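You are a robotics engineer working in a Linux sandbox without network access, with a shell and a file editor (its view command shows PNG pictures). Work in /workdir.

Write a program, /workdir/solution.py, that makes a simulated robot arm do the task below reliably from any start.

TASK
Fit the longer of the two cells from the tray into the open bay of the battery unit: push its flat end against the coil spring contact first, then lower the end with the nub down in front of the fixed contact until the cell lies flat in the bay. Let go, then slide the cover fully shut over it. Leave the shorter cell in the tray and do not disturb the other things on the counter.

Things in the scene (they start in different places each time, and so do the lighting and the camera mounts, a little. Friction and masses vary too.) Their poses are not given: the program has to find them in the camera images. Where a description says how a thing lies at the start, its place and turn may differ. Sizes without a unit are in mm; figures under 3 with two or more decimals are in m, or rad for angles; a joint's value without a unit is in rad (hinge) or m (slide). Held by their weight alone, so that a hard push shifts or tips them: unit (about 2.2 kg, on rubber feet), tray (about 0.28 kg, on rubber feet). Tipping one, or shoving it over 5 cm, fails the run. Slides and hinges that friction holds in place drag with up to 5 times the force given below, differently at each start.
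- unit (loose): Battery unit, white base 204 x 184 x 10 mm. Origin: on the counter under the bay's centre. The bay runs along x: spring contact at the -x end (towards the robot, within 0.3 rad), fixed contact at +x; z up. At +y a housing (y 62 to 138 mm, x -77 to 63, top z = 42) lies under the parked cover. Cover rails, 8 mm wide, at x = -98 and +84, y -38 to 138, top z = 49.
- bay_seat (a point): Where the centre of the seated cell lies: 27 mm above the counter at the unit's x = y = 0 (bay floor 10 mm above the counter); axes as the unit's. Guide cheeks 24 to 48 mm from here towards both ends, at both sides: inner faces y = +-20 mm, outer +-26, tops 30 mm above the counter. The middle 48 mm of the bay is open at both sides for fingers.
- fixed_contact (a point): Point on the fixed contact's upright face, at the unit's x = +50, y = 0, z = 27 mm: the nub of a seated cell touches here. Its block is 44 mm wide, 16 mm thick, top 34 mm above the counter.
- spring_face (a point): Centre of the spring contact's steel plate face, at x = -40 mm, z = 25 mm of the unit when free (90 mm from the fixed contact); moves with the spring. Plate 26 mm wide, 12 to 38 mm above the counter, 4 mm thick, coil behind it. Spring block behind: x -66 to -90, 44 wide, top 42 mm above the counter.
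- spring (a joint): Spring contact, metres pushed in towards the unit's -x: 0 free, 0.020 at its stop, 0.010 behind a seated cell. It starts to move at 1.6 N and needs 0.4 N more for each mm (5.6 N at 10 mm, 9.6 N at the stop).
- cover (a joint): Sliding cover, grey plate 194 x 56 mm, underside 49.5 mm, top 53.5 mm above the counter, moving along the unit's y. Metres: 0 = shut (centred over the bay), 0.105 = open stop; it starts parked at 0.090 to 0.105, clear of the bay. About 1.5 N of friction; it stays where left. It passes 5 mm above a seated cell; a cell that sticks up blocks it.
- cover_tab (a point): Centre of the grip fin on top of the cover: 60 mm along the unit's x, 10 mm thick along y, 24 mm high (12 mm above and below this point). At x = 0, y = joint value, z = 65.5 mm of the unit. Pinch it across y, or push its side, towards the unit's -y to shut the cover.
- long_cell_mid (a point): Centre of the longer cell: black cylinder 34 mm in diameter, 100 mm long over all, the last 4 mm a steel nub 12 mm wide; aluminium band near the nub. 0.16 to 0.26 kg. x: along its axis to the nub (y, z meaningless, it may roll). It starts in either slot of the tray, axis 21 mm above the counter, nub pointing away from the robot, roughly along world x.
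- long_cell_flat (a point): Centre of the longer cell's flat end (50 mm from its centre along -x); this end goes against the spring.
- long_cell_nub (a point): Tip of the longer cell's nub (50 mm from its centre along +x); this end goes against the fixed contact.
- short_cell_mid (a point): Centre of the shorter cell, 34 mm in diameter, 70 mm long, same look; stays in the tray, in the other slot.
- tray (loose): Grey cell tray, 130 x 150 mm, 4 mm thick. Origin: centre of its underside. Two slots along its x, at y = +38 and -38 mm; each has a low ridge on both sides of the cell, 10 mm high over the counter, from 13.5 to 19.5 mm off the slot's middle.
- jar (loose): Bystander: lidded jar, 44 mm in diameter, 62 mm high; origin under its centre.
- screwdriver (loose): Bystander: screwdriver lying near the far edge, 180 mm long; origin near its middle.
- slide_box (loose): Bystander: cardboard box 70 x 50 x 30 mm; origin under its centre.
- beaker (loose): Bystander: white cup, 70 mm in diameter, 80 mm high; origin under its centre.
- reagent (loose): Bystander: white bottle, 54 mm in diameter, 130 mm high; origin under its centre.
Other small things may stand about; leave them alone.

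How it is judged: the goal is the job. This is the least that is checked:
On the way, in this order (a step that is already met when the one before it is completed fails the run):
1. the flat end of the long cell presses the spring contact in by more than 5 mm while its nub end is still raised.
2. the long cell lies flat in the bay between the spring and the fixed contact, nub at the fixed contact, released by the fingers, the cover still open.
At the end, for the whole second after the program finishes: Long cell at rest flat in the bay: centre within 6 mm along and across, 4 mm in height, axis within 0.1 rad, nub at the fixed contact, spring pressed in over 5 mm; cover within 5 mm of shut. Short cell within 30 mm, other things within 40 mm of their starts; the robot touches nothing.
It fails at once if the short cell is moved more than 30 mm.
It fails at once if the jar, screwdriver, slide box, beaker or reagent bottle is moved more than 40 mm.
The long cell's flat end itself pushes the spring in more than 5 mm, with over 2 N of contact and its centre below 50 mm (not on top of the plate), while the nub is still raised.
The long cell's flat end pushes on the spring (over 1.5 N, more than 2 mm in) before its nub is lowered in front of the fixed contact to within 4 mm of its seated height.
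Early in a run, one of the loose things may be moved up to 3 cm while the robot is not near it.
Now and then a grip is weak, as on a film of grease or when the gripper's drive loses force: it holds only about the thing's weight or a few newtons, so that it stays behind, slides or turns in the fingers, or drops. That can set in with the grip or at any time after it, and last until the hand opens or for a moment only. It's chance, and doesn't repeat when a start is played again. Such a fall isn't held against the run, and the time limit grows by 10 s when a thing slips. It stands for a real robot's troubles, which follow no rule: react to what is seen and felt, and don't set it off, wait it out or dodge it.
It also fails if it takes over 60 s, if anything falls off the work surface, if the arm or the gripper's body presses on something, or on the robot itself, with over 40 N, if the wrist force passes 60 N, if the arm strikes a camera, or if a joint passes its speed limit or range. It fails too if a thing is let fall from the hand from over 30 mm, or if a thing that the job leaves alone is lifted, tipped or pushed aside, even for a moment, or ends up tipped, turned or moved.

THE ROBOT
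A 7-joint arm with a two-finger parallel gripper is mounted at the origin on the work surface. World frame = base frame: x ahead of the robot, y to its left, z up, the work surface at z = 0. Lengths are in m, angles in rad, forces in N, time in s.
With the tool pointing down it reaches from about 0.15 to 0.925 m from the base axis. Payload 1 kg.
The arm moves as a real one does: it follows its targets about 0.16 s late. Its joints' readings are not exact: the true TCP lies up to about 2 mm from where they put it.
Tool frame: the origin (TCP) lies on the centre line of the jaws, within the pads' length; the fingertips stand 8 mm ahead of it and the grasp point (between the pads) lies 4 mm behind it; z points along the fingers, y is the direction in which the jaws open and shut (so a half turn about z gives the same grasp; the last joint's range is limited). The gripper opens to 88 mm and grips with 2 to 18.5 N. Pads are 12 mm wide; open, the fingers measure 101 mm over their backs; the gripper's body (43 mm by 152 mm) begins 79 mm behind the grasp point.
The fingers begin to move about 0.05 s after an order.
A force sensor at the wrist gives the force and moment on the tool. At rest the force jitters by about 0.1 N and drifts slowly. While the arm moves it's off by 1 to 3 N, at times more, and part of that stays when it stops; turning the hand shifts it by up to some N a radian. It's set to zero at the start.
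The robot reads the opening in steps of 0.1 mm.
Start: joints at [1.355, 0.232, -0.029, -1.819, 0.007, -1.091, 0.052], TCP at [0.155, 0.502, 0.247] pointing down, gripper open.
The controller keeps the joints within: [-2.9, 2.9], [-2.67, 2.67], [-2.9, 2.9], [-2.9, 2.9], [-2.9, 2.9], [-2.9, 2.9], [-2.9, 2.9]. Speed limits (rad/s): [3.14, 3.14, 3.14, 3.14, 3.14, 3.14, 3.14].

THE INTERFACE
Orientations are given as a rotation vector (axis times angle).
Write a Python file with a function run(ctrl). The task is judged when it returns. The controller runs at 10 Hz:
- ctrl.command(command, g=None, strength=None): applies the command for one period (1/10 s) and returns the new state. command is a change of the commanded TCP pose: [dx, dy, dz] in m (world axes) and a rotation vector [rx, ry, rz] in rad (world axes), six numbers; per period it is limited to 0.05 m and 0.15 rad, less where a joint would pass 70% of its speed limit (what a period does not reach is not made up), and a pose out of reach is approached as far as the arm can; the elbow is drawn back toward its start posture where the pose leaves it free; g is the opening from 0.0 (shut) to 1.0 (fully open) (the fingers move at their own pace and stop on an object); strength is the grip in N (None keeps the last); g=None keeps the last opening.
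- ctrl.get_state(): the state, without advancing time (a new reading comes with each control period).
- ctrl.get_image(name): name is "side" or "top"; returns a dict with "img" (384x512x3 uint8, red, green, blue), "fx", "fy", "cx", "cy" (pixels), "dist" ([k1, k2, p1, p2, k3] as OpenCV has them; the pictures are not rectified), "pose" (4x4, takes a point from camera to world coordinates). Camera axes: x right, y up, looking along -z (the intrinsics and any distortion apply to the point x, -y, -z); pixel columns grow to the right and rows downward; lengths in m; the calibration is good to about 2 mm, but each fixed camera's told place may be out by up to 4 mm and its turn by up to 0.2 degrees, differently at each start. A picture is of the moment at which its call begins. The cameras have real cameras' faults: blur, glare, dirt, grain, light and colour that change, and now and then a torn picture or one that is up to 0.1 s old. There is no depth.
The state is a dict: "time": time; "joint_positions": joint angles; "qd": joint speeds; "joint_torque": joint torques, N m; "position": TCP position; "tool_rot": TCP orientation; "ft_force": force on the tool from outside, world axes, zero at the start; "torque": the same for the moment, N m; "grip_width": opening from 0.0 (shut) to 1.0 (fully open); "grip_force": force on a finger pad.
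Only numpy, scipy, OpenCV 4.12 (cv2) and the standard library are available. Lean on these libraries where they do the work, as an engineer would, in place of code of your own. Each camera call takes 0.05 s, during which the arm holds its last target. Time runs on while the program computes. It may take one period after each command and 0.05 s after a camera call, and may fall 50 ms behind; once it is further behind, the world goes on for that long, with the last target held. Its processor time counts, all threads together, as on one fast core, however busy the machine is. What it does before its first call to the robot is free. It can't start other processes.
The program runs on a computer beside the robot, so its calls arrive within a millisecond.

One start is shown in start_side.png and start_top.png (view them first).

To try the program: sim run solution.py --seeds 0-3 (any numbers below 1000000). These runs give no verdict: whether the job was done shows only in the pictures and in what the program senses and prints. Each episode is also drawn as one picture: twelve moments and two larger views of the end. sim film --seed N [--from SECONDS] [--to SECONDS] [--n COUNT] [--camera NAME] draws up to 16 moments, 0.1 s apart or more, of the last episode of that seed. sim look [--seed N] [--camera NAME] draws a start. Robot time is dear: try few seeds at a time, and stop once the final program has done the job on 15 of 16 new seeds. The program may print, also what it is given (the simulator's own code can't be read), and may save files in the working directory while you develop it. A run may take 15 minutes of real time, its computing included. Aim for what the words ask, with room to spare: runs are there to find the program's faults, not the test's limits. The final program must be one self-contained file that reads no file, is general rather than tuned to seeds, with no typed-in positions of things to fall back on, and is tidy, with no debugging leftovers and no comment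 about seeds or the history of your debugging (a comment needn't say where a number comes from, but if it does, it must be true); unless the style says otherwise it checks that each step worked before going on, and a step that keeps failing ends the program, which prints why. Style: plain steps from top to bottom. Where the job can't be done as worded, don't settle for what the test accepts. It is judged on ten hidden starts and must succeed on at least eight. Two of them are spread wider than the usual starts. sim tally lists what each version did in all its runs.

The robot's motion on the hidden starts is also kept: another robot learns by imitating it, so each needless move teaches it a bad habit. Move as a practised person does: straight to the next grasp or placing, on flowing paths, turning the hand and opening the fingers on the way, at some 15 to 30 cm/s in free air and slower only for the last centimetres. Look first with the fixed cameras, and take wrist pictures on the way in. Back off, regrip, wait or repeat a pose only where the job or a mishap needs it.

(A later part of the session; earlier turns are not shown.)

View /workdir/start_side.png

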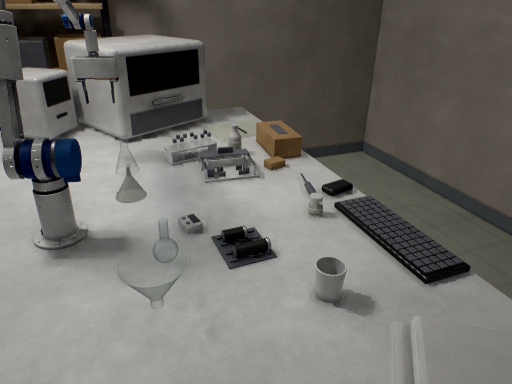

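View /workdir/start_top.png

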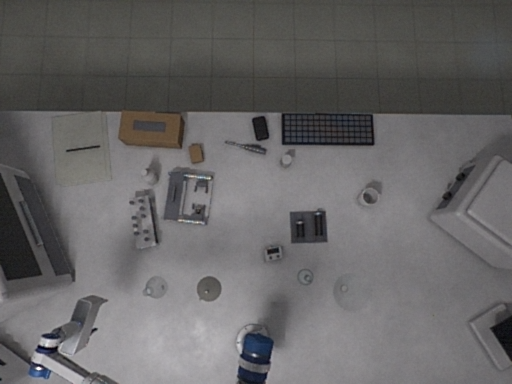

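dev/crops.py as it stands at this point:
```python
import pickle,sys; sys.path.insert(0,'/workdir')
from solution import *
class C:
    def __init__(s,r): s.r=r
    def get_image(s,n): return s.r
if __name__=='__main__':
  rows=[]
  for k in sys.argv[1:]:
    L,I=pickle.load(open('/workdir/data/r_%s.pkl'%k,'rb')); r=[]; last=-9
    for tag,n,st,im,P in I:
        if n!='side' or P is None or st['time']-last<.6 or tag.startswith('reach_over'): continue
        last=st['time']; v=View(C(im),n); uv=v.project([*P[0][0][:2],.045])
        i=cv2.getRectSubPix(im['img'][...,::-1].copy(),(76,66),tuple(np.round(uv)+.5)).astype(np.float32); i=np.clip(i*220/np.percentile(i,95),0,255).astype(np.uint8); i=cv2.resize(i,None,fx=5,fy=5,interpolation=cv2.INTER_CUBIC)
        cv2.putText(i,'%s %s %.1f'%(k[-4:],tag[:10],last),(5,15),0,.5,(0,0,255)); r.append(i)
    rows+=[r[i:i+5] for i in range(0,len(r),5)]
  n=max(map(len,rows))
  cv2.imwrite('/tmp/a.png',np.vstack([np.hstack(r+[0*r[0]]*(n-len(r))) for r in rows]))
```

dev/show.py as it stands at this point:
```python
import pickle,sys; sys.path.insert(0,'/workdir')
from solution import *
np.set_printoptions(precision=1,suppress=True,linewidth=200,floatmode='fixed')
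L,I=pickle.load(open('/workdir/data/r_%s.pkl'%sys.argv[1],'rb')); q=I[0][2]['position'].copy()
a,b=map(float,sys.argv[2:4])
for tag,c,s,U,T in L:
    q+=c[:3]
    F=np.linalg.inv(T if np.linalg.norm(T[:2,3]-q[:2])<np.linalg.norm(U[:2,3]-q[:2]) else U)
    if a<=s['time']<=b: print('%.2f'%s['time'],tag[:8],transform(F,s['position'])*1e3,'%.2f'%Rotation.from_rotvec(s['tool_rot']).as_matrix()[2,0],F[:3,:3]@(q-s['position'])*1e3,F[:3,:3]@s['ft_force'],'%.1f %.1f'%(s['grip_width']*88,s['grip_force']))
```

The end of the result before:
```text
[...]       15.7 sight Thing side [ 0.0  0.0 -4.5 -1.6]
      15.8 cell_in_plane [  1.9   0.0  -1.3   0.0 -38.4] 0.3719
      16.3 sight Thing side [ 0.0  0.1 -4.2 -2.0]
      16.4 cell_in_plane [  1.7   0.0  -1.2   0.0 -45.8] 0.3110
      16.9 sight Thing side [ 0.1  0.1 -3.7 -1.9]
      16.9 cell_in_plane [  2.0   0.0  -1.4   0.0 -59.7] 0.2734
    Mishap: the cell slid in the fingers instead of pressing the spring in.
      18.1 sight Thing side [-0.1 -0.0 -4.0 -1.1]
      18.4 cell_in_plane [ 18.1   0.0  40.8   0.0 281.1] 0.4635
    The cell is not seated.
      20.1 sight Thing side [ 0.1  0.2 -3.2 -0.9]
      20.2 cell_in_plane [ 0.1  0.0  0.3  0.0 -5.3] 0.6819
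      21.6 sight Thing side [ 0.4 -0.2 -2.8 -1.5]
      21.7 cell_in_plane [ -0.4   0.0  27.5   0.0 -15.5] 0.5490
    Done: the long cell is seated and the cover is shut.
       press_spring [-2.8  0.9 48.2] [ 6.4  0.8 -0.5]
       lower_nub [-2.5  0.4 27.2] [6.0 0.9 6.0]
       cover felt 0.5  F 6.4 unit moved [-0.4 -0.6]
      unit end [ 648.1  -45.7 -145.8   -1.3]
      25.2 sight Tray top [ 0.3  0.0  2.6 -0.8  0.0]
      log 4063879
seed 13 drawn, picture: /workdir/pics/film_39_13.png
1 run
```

```bash
cd /workdir/dev; python3 crops.py 3801238 4063879; python3 show.py 3801238 21.7 24.2; echo; python3 show.py 3801238 26 29.5; echo; python3 show.py 3811712 10.9 13.1; echo; python3 show.py 4063879 14.8 17.1
```

View /tmp/a.png

```text
21.75 press_sp [20.3  0.7 64.3] 0.35 [-3.5 -0.7 -9.7] [ 1.4  0.2 -0.1] 33.2 18.5
21.85 press_sp [19.3  0.1 58.7] 0.35 [-4.8 -0.1 -7.5] [ 1.8 -2.5 -0.3] 33.2 18.5
21.95 press_sp [16.9 -0.3 54.2] 0.35 [-5.5  0.3 -4.8] [ 3.0 -0.6 -0.0] 33.2 18.5
22.05 press_sp [15.7 -0.4 52.5] 0.35 [-8.0  0.4 -3.4] [ 4.7 -0.1  1.3] 33.2 18.5
22.15 press_sp [13.8 -0.4 51.5] 0.35 [-9.9  0.4 -2.7] [ 6.2 -0.6  2.8] 33.2 18.5
22.25 press_sp [11.3 -0.5 51.4] 0.35 [-11.2   0.5  -2.9] [ 7.5 -0.8  2.6] 33.2 18.5
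22.35 press_sp [ 8.5 -0.5 51.5] 0.35 [-11.3   0.5  -3.3] [ 7.9 -0.4  3.0] 33.2 18.5
22.45 press_sp [ 6.2 -0.5 51.7] 0.35 [-10.9   0.5  -3.7] [ 9.3 -0.8  3.0] 33.2 18.5
22.55 press_sp [ 4.1 -0.4 51.6] 0.35 [-9.7  0.4 -3.7] [ 8.8 -0.2  3.0] 33.2 18.5
22.65 press_sp [ 1.9  0.0 51.0] 0.35 [-7.5 -0.0 -3.1] [ 7.8 -0.5  3.0] 33.2 18.5
22.90 press_sp [ 5.1  1.9 50.9] 0.35 [-7.1 -0.8 -2.9] [ 8.0 -0.6  2.8] 33.2 18.5
23.00 press_sp [ 4.7  1.9 51.0] 0.35 [-7.8 -1.1 -3.0] [7.8 0.0 3.2] 33.2 18.5
23.10 press_sp [ 3.9  1.9 51.1] 0.35 [-8.1 -1.5 -3.1] [8.1 0.3 2.8] 33.2 18.5
23.20 press_sp [ 3.1  1.8 51.2] 0.35 [-8.4 -1.8 -3.1] [7.9 0.6 2.8] 33.2 18.5
23.30 press_sp [ 2.2  1.7 51.3] 0.35 [-7.4 -1.7 -3.2] [8.0 1.1 2.6] 33.2 18.5
23.45 press_sp [ 4.5  1.8 51.2] 0.35 [-7.0 -1.8 -3.1] [8.1 0.9 2.9] 33.2 18.5
23.55 press_sp [ 3.9  1.9 51.2] 0.35 [-7.0 -1.9 -3.0] [8.1 0.9 2.5] 33.2 18.5
23.65 press_sp [ 3.1  1.9 51.3] 0.35 [-7.0 -1.9 -3.0] [7.5 1.1 2.7] 33.2 18.5
23.75 press_sp [ 2.3  2.0 51.3] 0.35 [-6.8 -2.0 -2.9] [8.0 1.0 2.7] 33.2 18.5
23.85 press_sp [ 1.6  2.0 51.3] 0.35 [-6.1 -2.0 -3.0] [7.6 0.8 2.5] 33.2 18.5
24.10 lean_cel [ 5.6  2.9 51.2] 0.35 [-4.8 -2.2 -3.2] [7.5 0.9 2.7] 33.2 18.5
24.20 lean_cel [ 5.8  2.7 50.8] 0.35 [-3.4 -2.2 -3.4] [7.8 1.6 2.8] 33.2 18.5

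26.06 grip [10.2  0.4 41.8] 0.17 [-0.4 -0.4 -0.5] [-0.1  0.2  0.1] 33.3 18.5
26.16 press_sp [10.2  0.4 41.9] 0.17 [-1.4 -0.4 -0.3] [ 0.3 -0.2 -2.1] 33.3 18.5
26.26 press_sp [10.1  0.6 41.9] 0.18 [-3.5 -0.6  0.2] [ 1.8 -1.7 -2.0] 33.3 18.5
26.36 press_sp [ 9.8  0.5 42.8] 0.20 [-6.3 -0.5  0.1] [ 4.3 -1.3 -1.4] 33.3 18.5
26.46 press_sp [ 9.0  0.9 44.9] 0.23 [-9.8 -0.9 -0.9] [ 5.6 -1.1  0.9] 33.3 18.5
26.56 press_sp [ 6.5  1.3 47.1] 0.27 [-10.4  -1.3  -2.3] [ 6.6 -0.9  0.5] 33.3 18.5
26.66 press_sp [ 3.5  1.5 48.5] 0.30 [-9.5 -1.5 -3.1] [ 7.9 -1.1  1.2] 33.3 18.5
26.76 press_sp [ 0.8  1.8 49.3] 0.33 [-7.9 -1.8 -3.7] [7.4 0.1 1.1] 33.3 18.5
26.86 press_sp [-1.4  2.3 49.6] 0.34 [-5.7 -2.3 -3.9] [ 6.3 -0.0  1.2] 33.3 18.5
27.12 press_sp [ 3.4  1.9 50.0] 0.35 [-5.7 -2.4 -4.4] [ 6.7 -0.3  1.1] 33.3 18.5
27.22 press_sp [ 3.2  1.9 50.2] 0.35 [-7.1 -2.2 -4.6] [ 7.8 -0.8  1.5] 33.3 18.5
27.32 press_sp [ 2.7  1.7 50.4] 0.35 [-8.2 -1.9 -4.9] [ 8.3 -1.2  1.8] 33.3 18.5
27.42 press_sp [ 1.6  1.7 50.4] 0.35 [-8.6 -1.7 -5.0] [ 7.7 -0.7  1.4] 33.3 18.5
27.52 press_sp [-0.6  2.1 50.0] 0.35 [-7.2 -2.1 -4.6] [ 6.8 -0.8  0.9] 33.3 18.5
27.62 press_sp [-1.8  2.3 49.9] 0.35 [-6.0 -2.3 -4.5] [ 7.5 -1.4  1.4] 33.3 18.5
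27.87 press_sp [ 2.4  0.3 50.0] 0.35 [-6.7 -1.8 -4.5] [ 8.0 -0.8  1.7] 33.3 18.5
27.97 press_sp [ 2.2  0.2 50.2] 0.35 [-7.5 -1.2 -4.8] [ 7.9 -1.4  1.8] 33.3 18.5
28.07 press_sp [ 1.0  0.4 50.1] 0.35 [-7.4 -0.9 -4.6] [ 6.7 -1.2  2.4] 33.3 18.5
28.17 press_sp [-0.6  0.8 49.8] 0.35 [-7.0 -0.8 -4.3] [ 7.1 -1.1  1.6] 33.3 18.5
28.27 press_sp [-1.6  1.0 49.8] 0.35 [-6.0 -1.0 -4.3] [ 6.6 -1.6  1.9] 33.3 18.5
28.47 lower_nu [-2.0  0.8 49.5] 0.35 [-5.6 -0.8 -5.2] [7.0 0.8 2.2] 33.3 18.5
28.57 lower_nu [-1.5  1.0 48.5] 0.33 [-6.1 -1.0 -6.2] [7.9 0.2 3.6] 33.3 18.5
28.67 lower_nu [-1.2  0.9 46.8] 0.30 [-6.5 -0.9 -7.2] [8.5 0.0 3.2] 33.3 18.5
28.77 lower_nu [-1.9  1.1 43.7] 0.26 [-6.1 -1.1 -7.6] [7.2 0.8 2.2] 33.3 18.5
28.87 lower_nu [-2.6  1.1 40.0] 0.20 [-5.6 -1.1 -7.0] [7.7 0.1 1.5] 33.3 18.5
28.97 lower_nu [-2.2  0.6 37.1] 0.14 [-6.2 -0.6 -6.9] [ 8.3 -0.2  2.6] 33.3 18.5
29.07 lower_nu [-1.6 -0.1 35.2] 0.09 [-6.9  0.1 -7.6] [ 7.0 -0.3  1.5] 33.3 18.6
29.17 lower_nu [-1.4 -0.5 32.7] 0.05 [-7.1  0.5 -7.3] [ 6.7 -0.2  0.2] 33.3 18.5
29.27 lower_nu [-1.2 -0.5 31.2] 0.03 [-7.3  0.5 -7.4] [ 3.8 -2.7 14.0] 33.3 18.5
29.37 let_go [-3.1 -0.1 29.9] 0.02 [ 1.9 -0.5  1.3] [-0.9  1.0 -0.2] 37.3 0.0

10.92 press_sp [16.4  0.4 52.8] 0.37 [-4.0 -0.4 -4.0] [-0.2 -0.9 -2.1] 33.3 18.5
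11.02 press_sp [13.8  0.4 50.2] 0.37 [-5.1 -0.4 -1.7] [-0.5  0.0 -2.3] 33.3 18.5
11.12 press_sp [11.9  0.5 49.0] 0.37 [-7.0 -0.5 -0.9] [ 1.4 -0.3 -0.6] 33.3 18.5
11.22 press_sp [ 9.1  0.5 49.3] 0.37 [-8.0 -0.5 -1.5] [ 2.7 -0.6 -1.2] 33.3 18.5
11.32 press_sp [ 5.7  0.5 49.6] 0.37 [-7.5 -0.5 -2.0] [ 4.0 -0.6 -0.7] 33.3 18.5
11.42 press_sp [ 2.8  0.5 49.7] 0.37 [-6.5 -0.5 -2.3] [ 5.0 -1.0 -0.7] 33.3 18.5
11.52 press_sp [ 1.1  0.5 49.8] 0.37 [-5.7 -0.6 -2.5] [ 5.7 -1.1 -0.4] 33.3 18.5
11.62 press_sp [ 0.2  0.6 50.0] 0.37 [-4.9 -0.6 -2.7] [ 5.5 -0.7 -0.8] 33.3 18.5
11.83 lower_nu [-0.1  0.8 50.1] 0.37 [-4.2 -0.8 -4.1] [ 6.2 -0.9  0.1] 33.3 18.5
11.93 lower_nu [-0.5  1.3 49.9] 0.36 [-4.0 -1.3 -6.0] [ 6.1 -1.0 -0.3] 33.3 18.5
12.03 lower_nu [-0.4  1.3 48.4] 0.33 [-4.2 -1.3 -7.1] [ 6.2 -1.3 -0.1] 33.3 18.5
12.13 lower_nu [-0.4  1.4 45.9] 0.29 [-4.5 -1.4 -7.9] [ 6.2 -0.0 -1.1] 33.3 18.5
12.23 lower_nu [-0.1  1.4 42.9] 0.23 [-4.9 -1.4 -7.4] [ 6.9 -1.8 -1.3] 33.3 18.5
12.33 lower_nu [-0.1  1.5 39.9] 0.18 [-5.0 -1.5 -6.9] [ 7.4 -0.3 -1.1] 33.3 18.5
12.43 lower_nu [-0.8  2.0 36.8] 0.13 [-4.4 -2.0 -6.3] [ 5.6 -0.0 -1.2] 33.3 18.5
12.53 lower_nu [-1.5  2.1 33.8] 0.09 [-3.8 -2.1 -5.7] [ 5.5 -0.5 -1.4] 33.3 18.5
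12.63 lower_nu [-1.5  2.1 31.4] 0.06 [-3.8 -2.1 -5.3] [ 5.9  0.3 -1.3] 33.3 18.5
12.73 lower_nu [-1.8  1.4 29.4] 0.04 [-3.5 -1.4 -4.9] [ 5.6 -0.6 -1.5] 33.3 18.5
12.83 lower_nu [-1.9  1.0 28.0] 0.04 [-3.4 -1.0 -4.8] [4.3 0.0 3.0] 33.3 18.5
12.93 lower_nu [-1.3  0.9 27.9] 0.04 [-4.0 -0.9 -5.7] [3.8 0.1 6.0] 33.3 18.5
13.03 let_go [-3.5  0.7 26.7] 0.03 [2.2 0.2 1.2] [-0.6  0.1 -0.6] 37.4 0.0

14.88 press_sp [13.3  0.6 55.4] 0.34 [-2.8 -0.6 -6.1] [-0.1  0.4 -2.7] 33.4 18.5
14.97 press_sp [11.3  0.5 51.4] 0.34 [-3.9 -0.5 -4.0] [ 1.2  0.7 -2.3] 33.4 18.5
15.07 press_sp [ 8.7  0.5 49.0] 0.34 [-5.0 -0.5 -1.9] [ 0.1  0.3 -1.7] 33.4 18.5
15.18 press_sp [ 5.0  0.5 46.9] 0.34 [-5.2 -0.5 -0.1] [-0.1  0.7 -2.2] 33.4 18.5
15.28 press_sp [ 1.2  0.5 46.0] 0.34 [-5.1 -0.5  0.4] [ 0.8  1.0 -2.0] 33.4 18.5
15.38 press_sp [-2.3  0.5 46.2] 0.34 [-4.5 -0.5 -0.0] [ 0.4  1.1 -1.7] 33.4 18.5
15.47 press_sp [-3.7  0.6 47.4] 0.35 [-5.0 -0.6 -1.3] [ 2.7  0.9 -1.7] 33.4 18.5
15.57 press_sp [-5.6  0.7 47.7] 0.35 [-4.1 -0.7 -1.7] [ 2.6  0.4 -1.7] 33.4 18.5
15.68 press_sp [-7.0  0.7 47.6] 0.35 [-2.6 -0.7 -1.6] [ 3.3  0.7 -1.3] 33.4 18.5
15.88 press_sp [-8.1  0.7 47.3] 0.35 [-1.5 -0.7 -1.3] [ 4.1  1.1 -1.1] 33.4 18.5
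15.97 press_sp [-8.3  0.7 47.3] 0.35 [-1.2 -0.7 -1.2] [ 4.1  1.0 -0.9] 33.4 18.5
16.07 press_sp [-8.4  0.7 47.3] 0.35 [-1.0 -0.7 -1.2] [ 4.3  0.7 -1.1] 33.4 18.5
16.18 press_sp [-8.7  0.7 47.3] 0.35 [-0.6 -0.7 -1.2] [ 4.5  0.6 -1.1] 33.4 18.5
16.27 press_sp [-9.0  0.7 47.2] 0.35 [-0.3 -0.7 -1.1] [ 4.7  0.7 -1.2] 33.4 18.5
16.48 press_sp [-9.4  0.7 47.0] 0.34 [ 0.2 -0.7 -0.8] [ 4.5  1.2 -0.6] 33.4 18.5
16.57 press_sp [-9.3  0.7 46.8] 0.34 [ 0.0 -0.7 -0.7] [ 4.7  1.1 -0.3] 33.4 18.5
16.68 press_sp [-9.1  0.6 46.7] 0.34 [-0.0 -0.6 -0.6] [ 4.7  1.3 -0.3] 33.4 18.5
16.77 press_sp [-9.1  0.6 46.7] 0.34 [-0.1 -0.6 -0.5] [ 4.6  1.3 -0.1] 33.4 18.5
16.88 press_sp [-9.0  0.6 46.6] 0.34 [-0.1 -0.6 -0.4] [ 4.8  1.3 -0.4] 33.4 18.5
17.02 lean_cel [-9.1  0.5 46.5] 0.34 [ 0.8 -0.5 -0.6] [ 4.6  1.5 -0.4] 33.4 18.5
```

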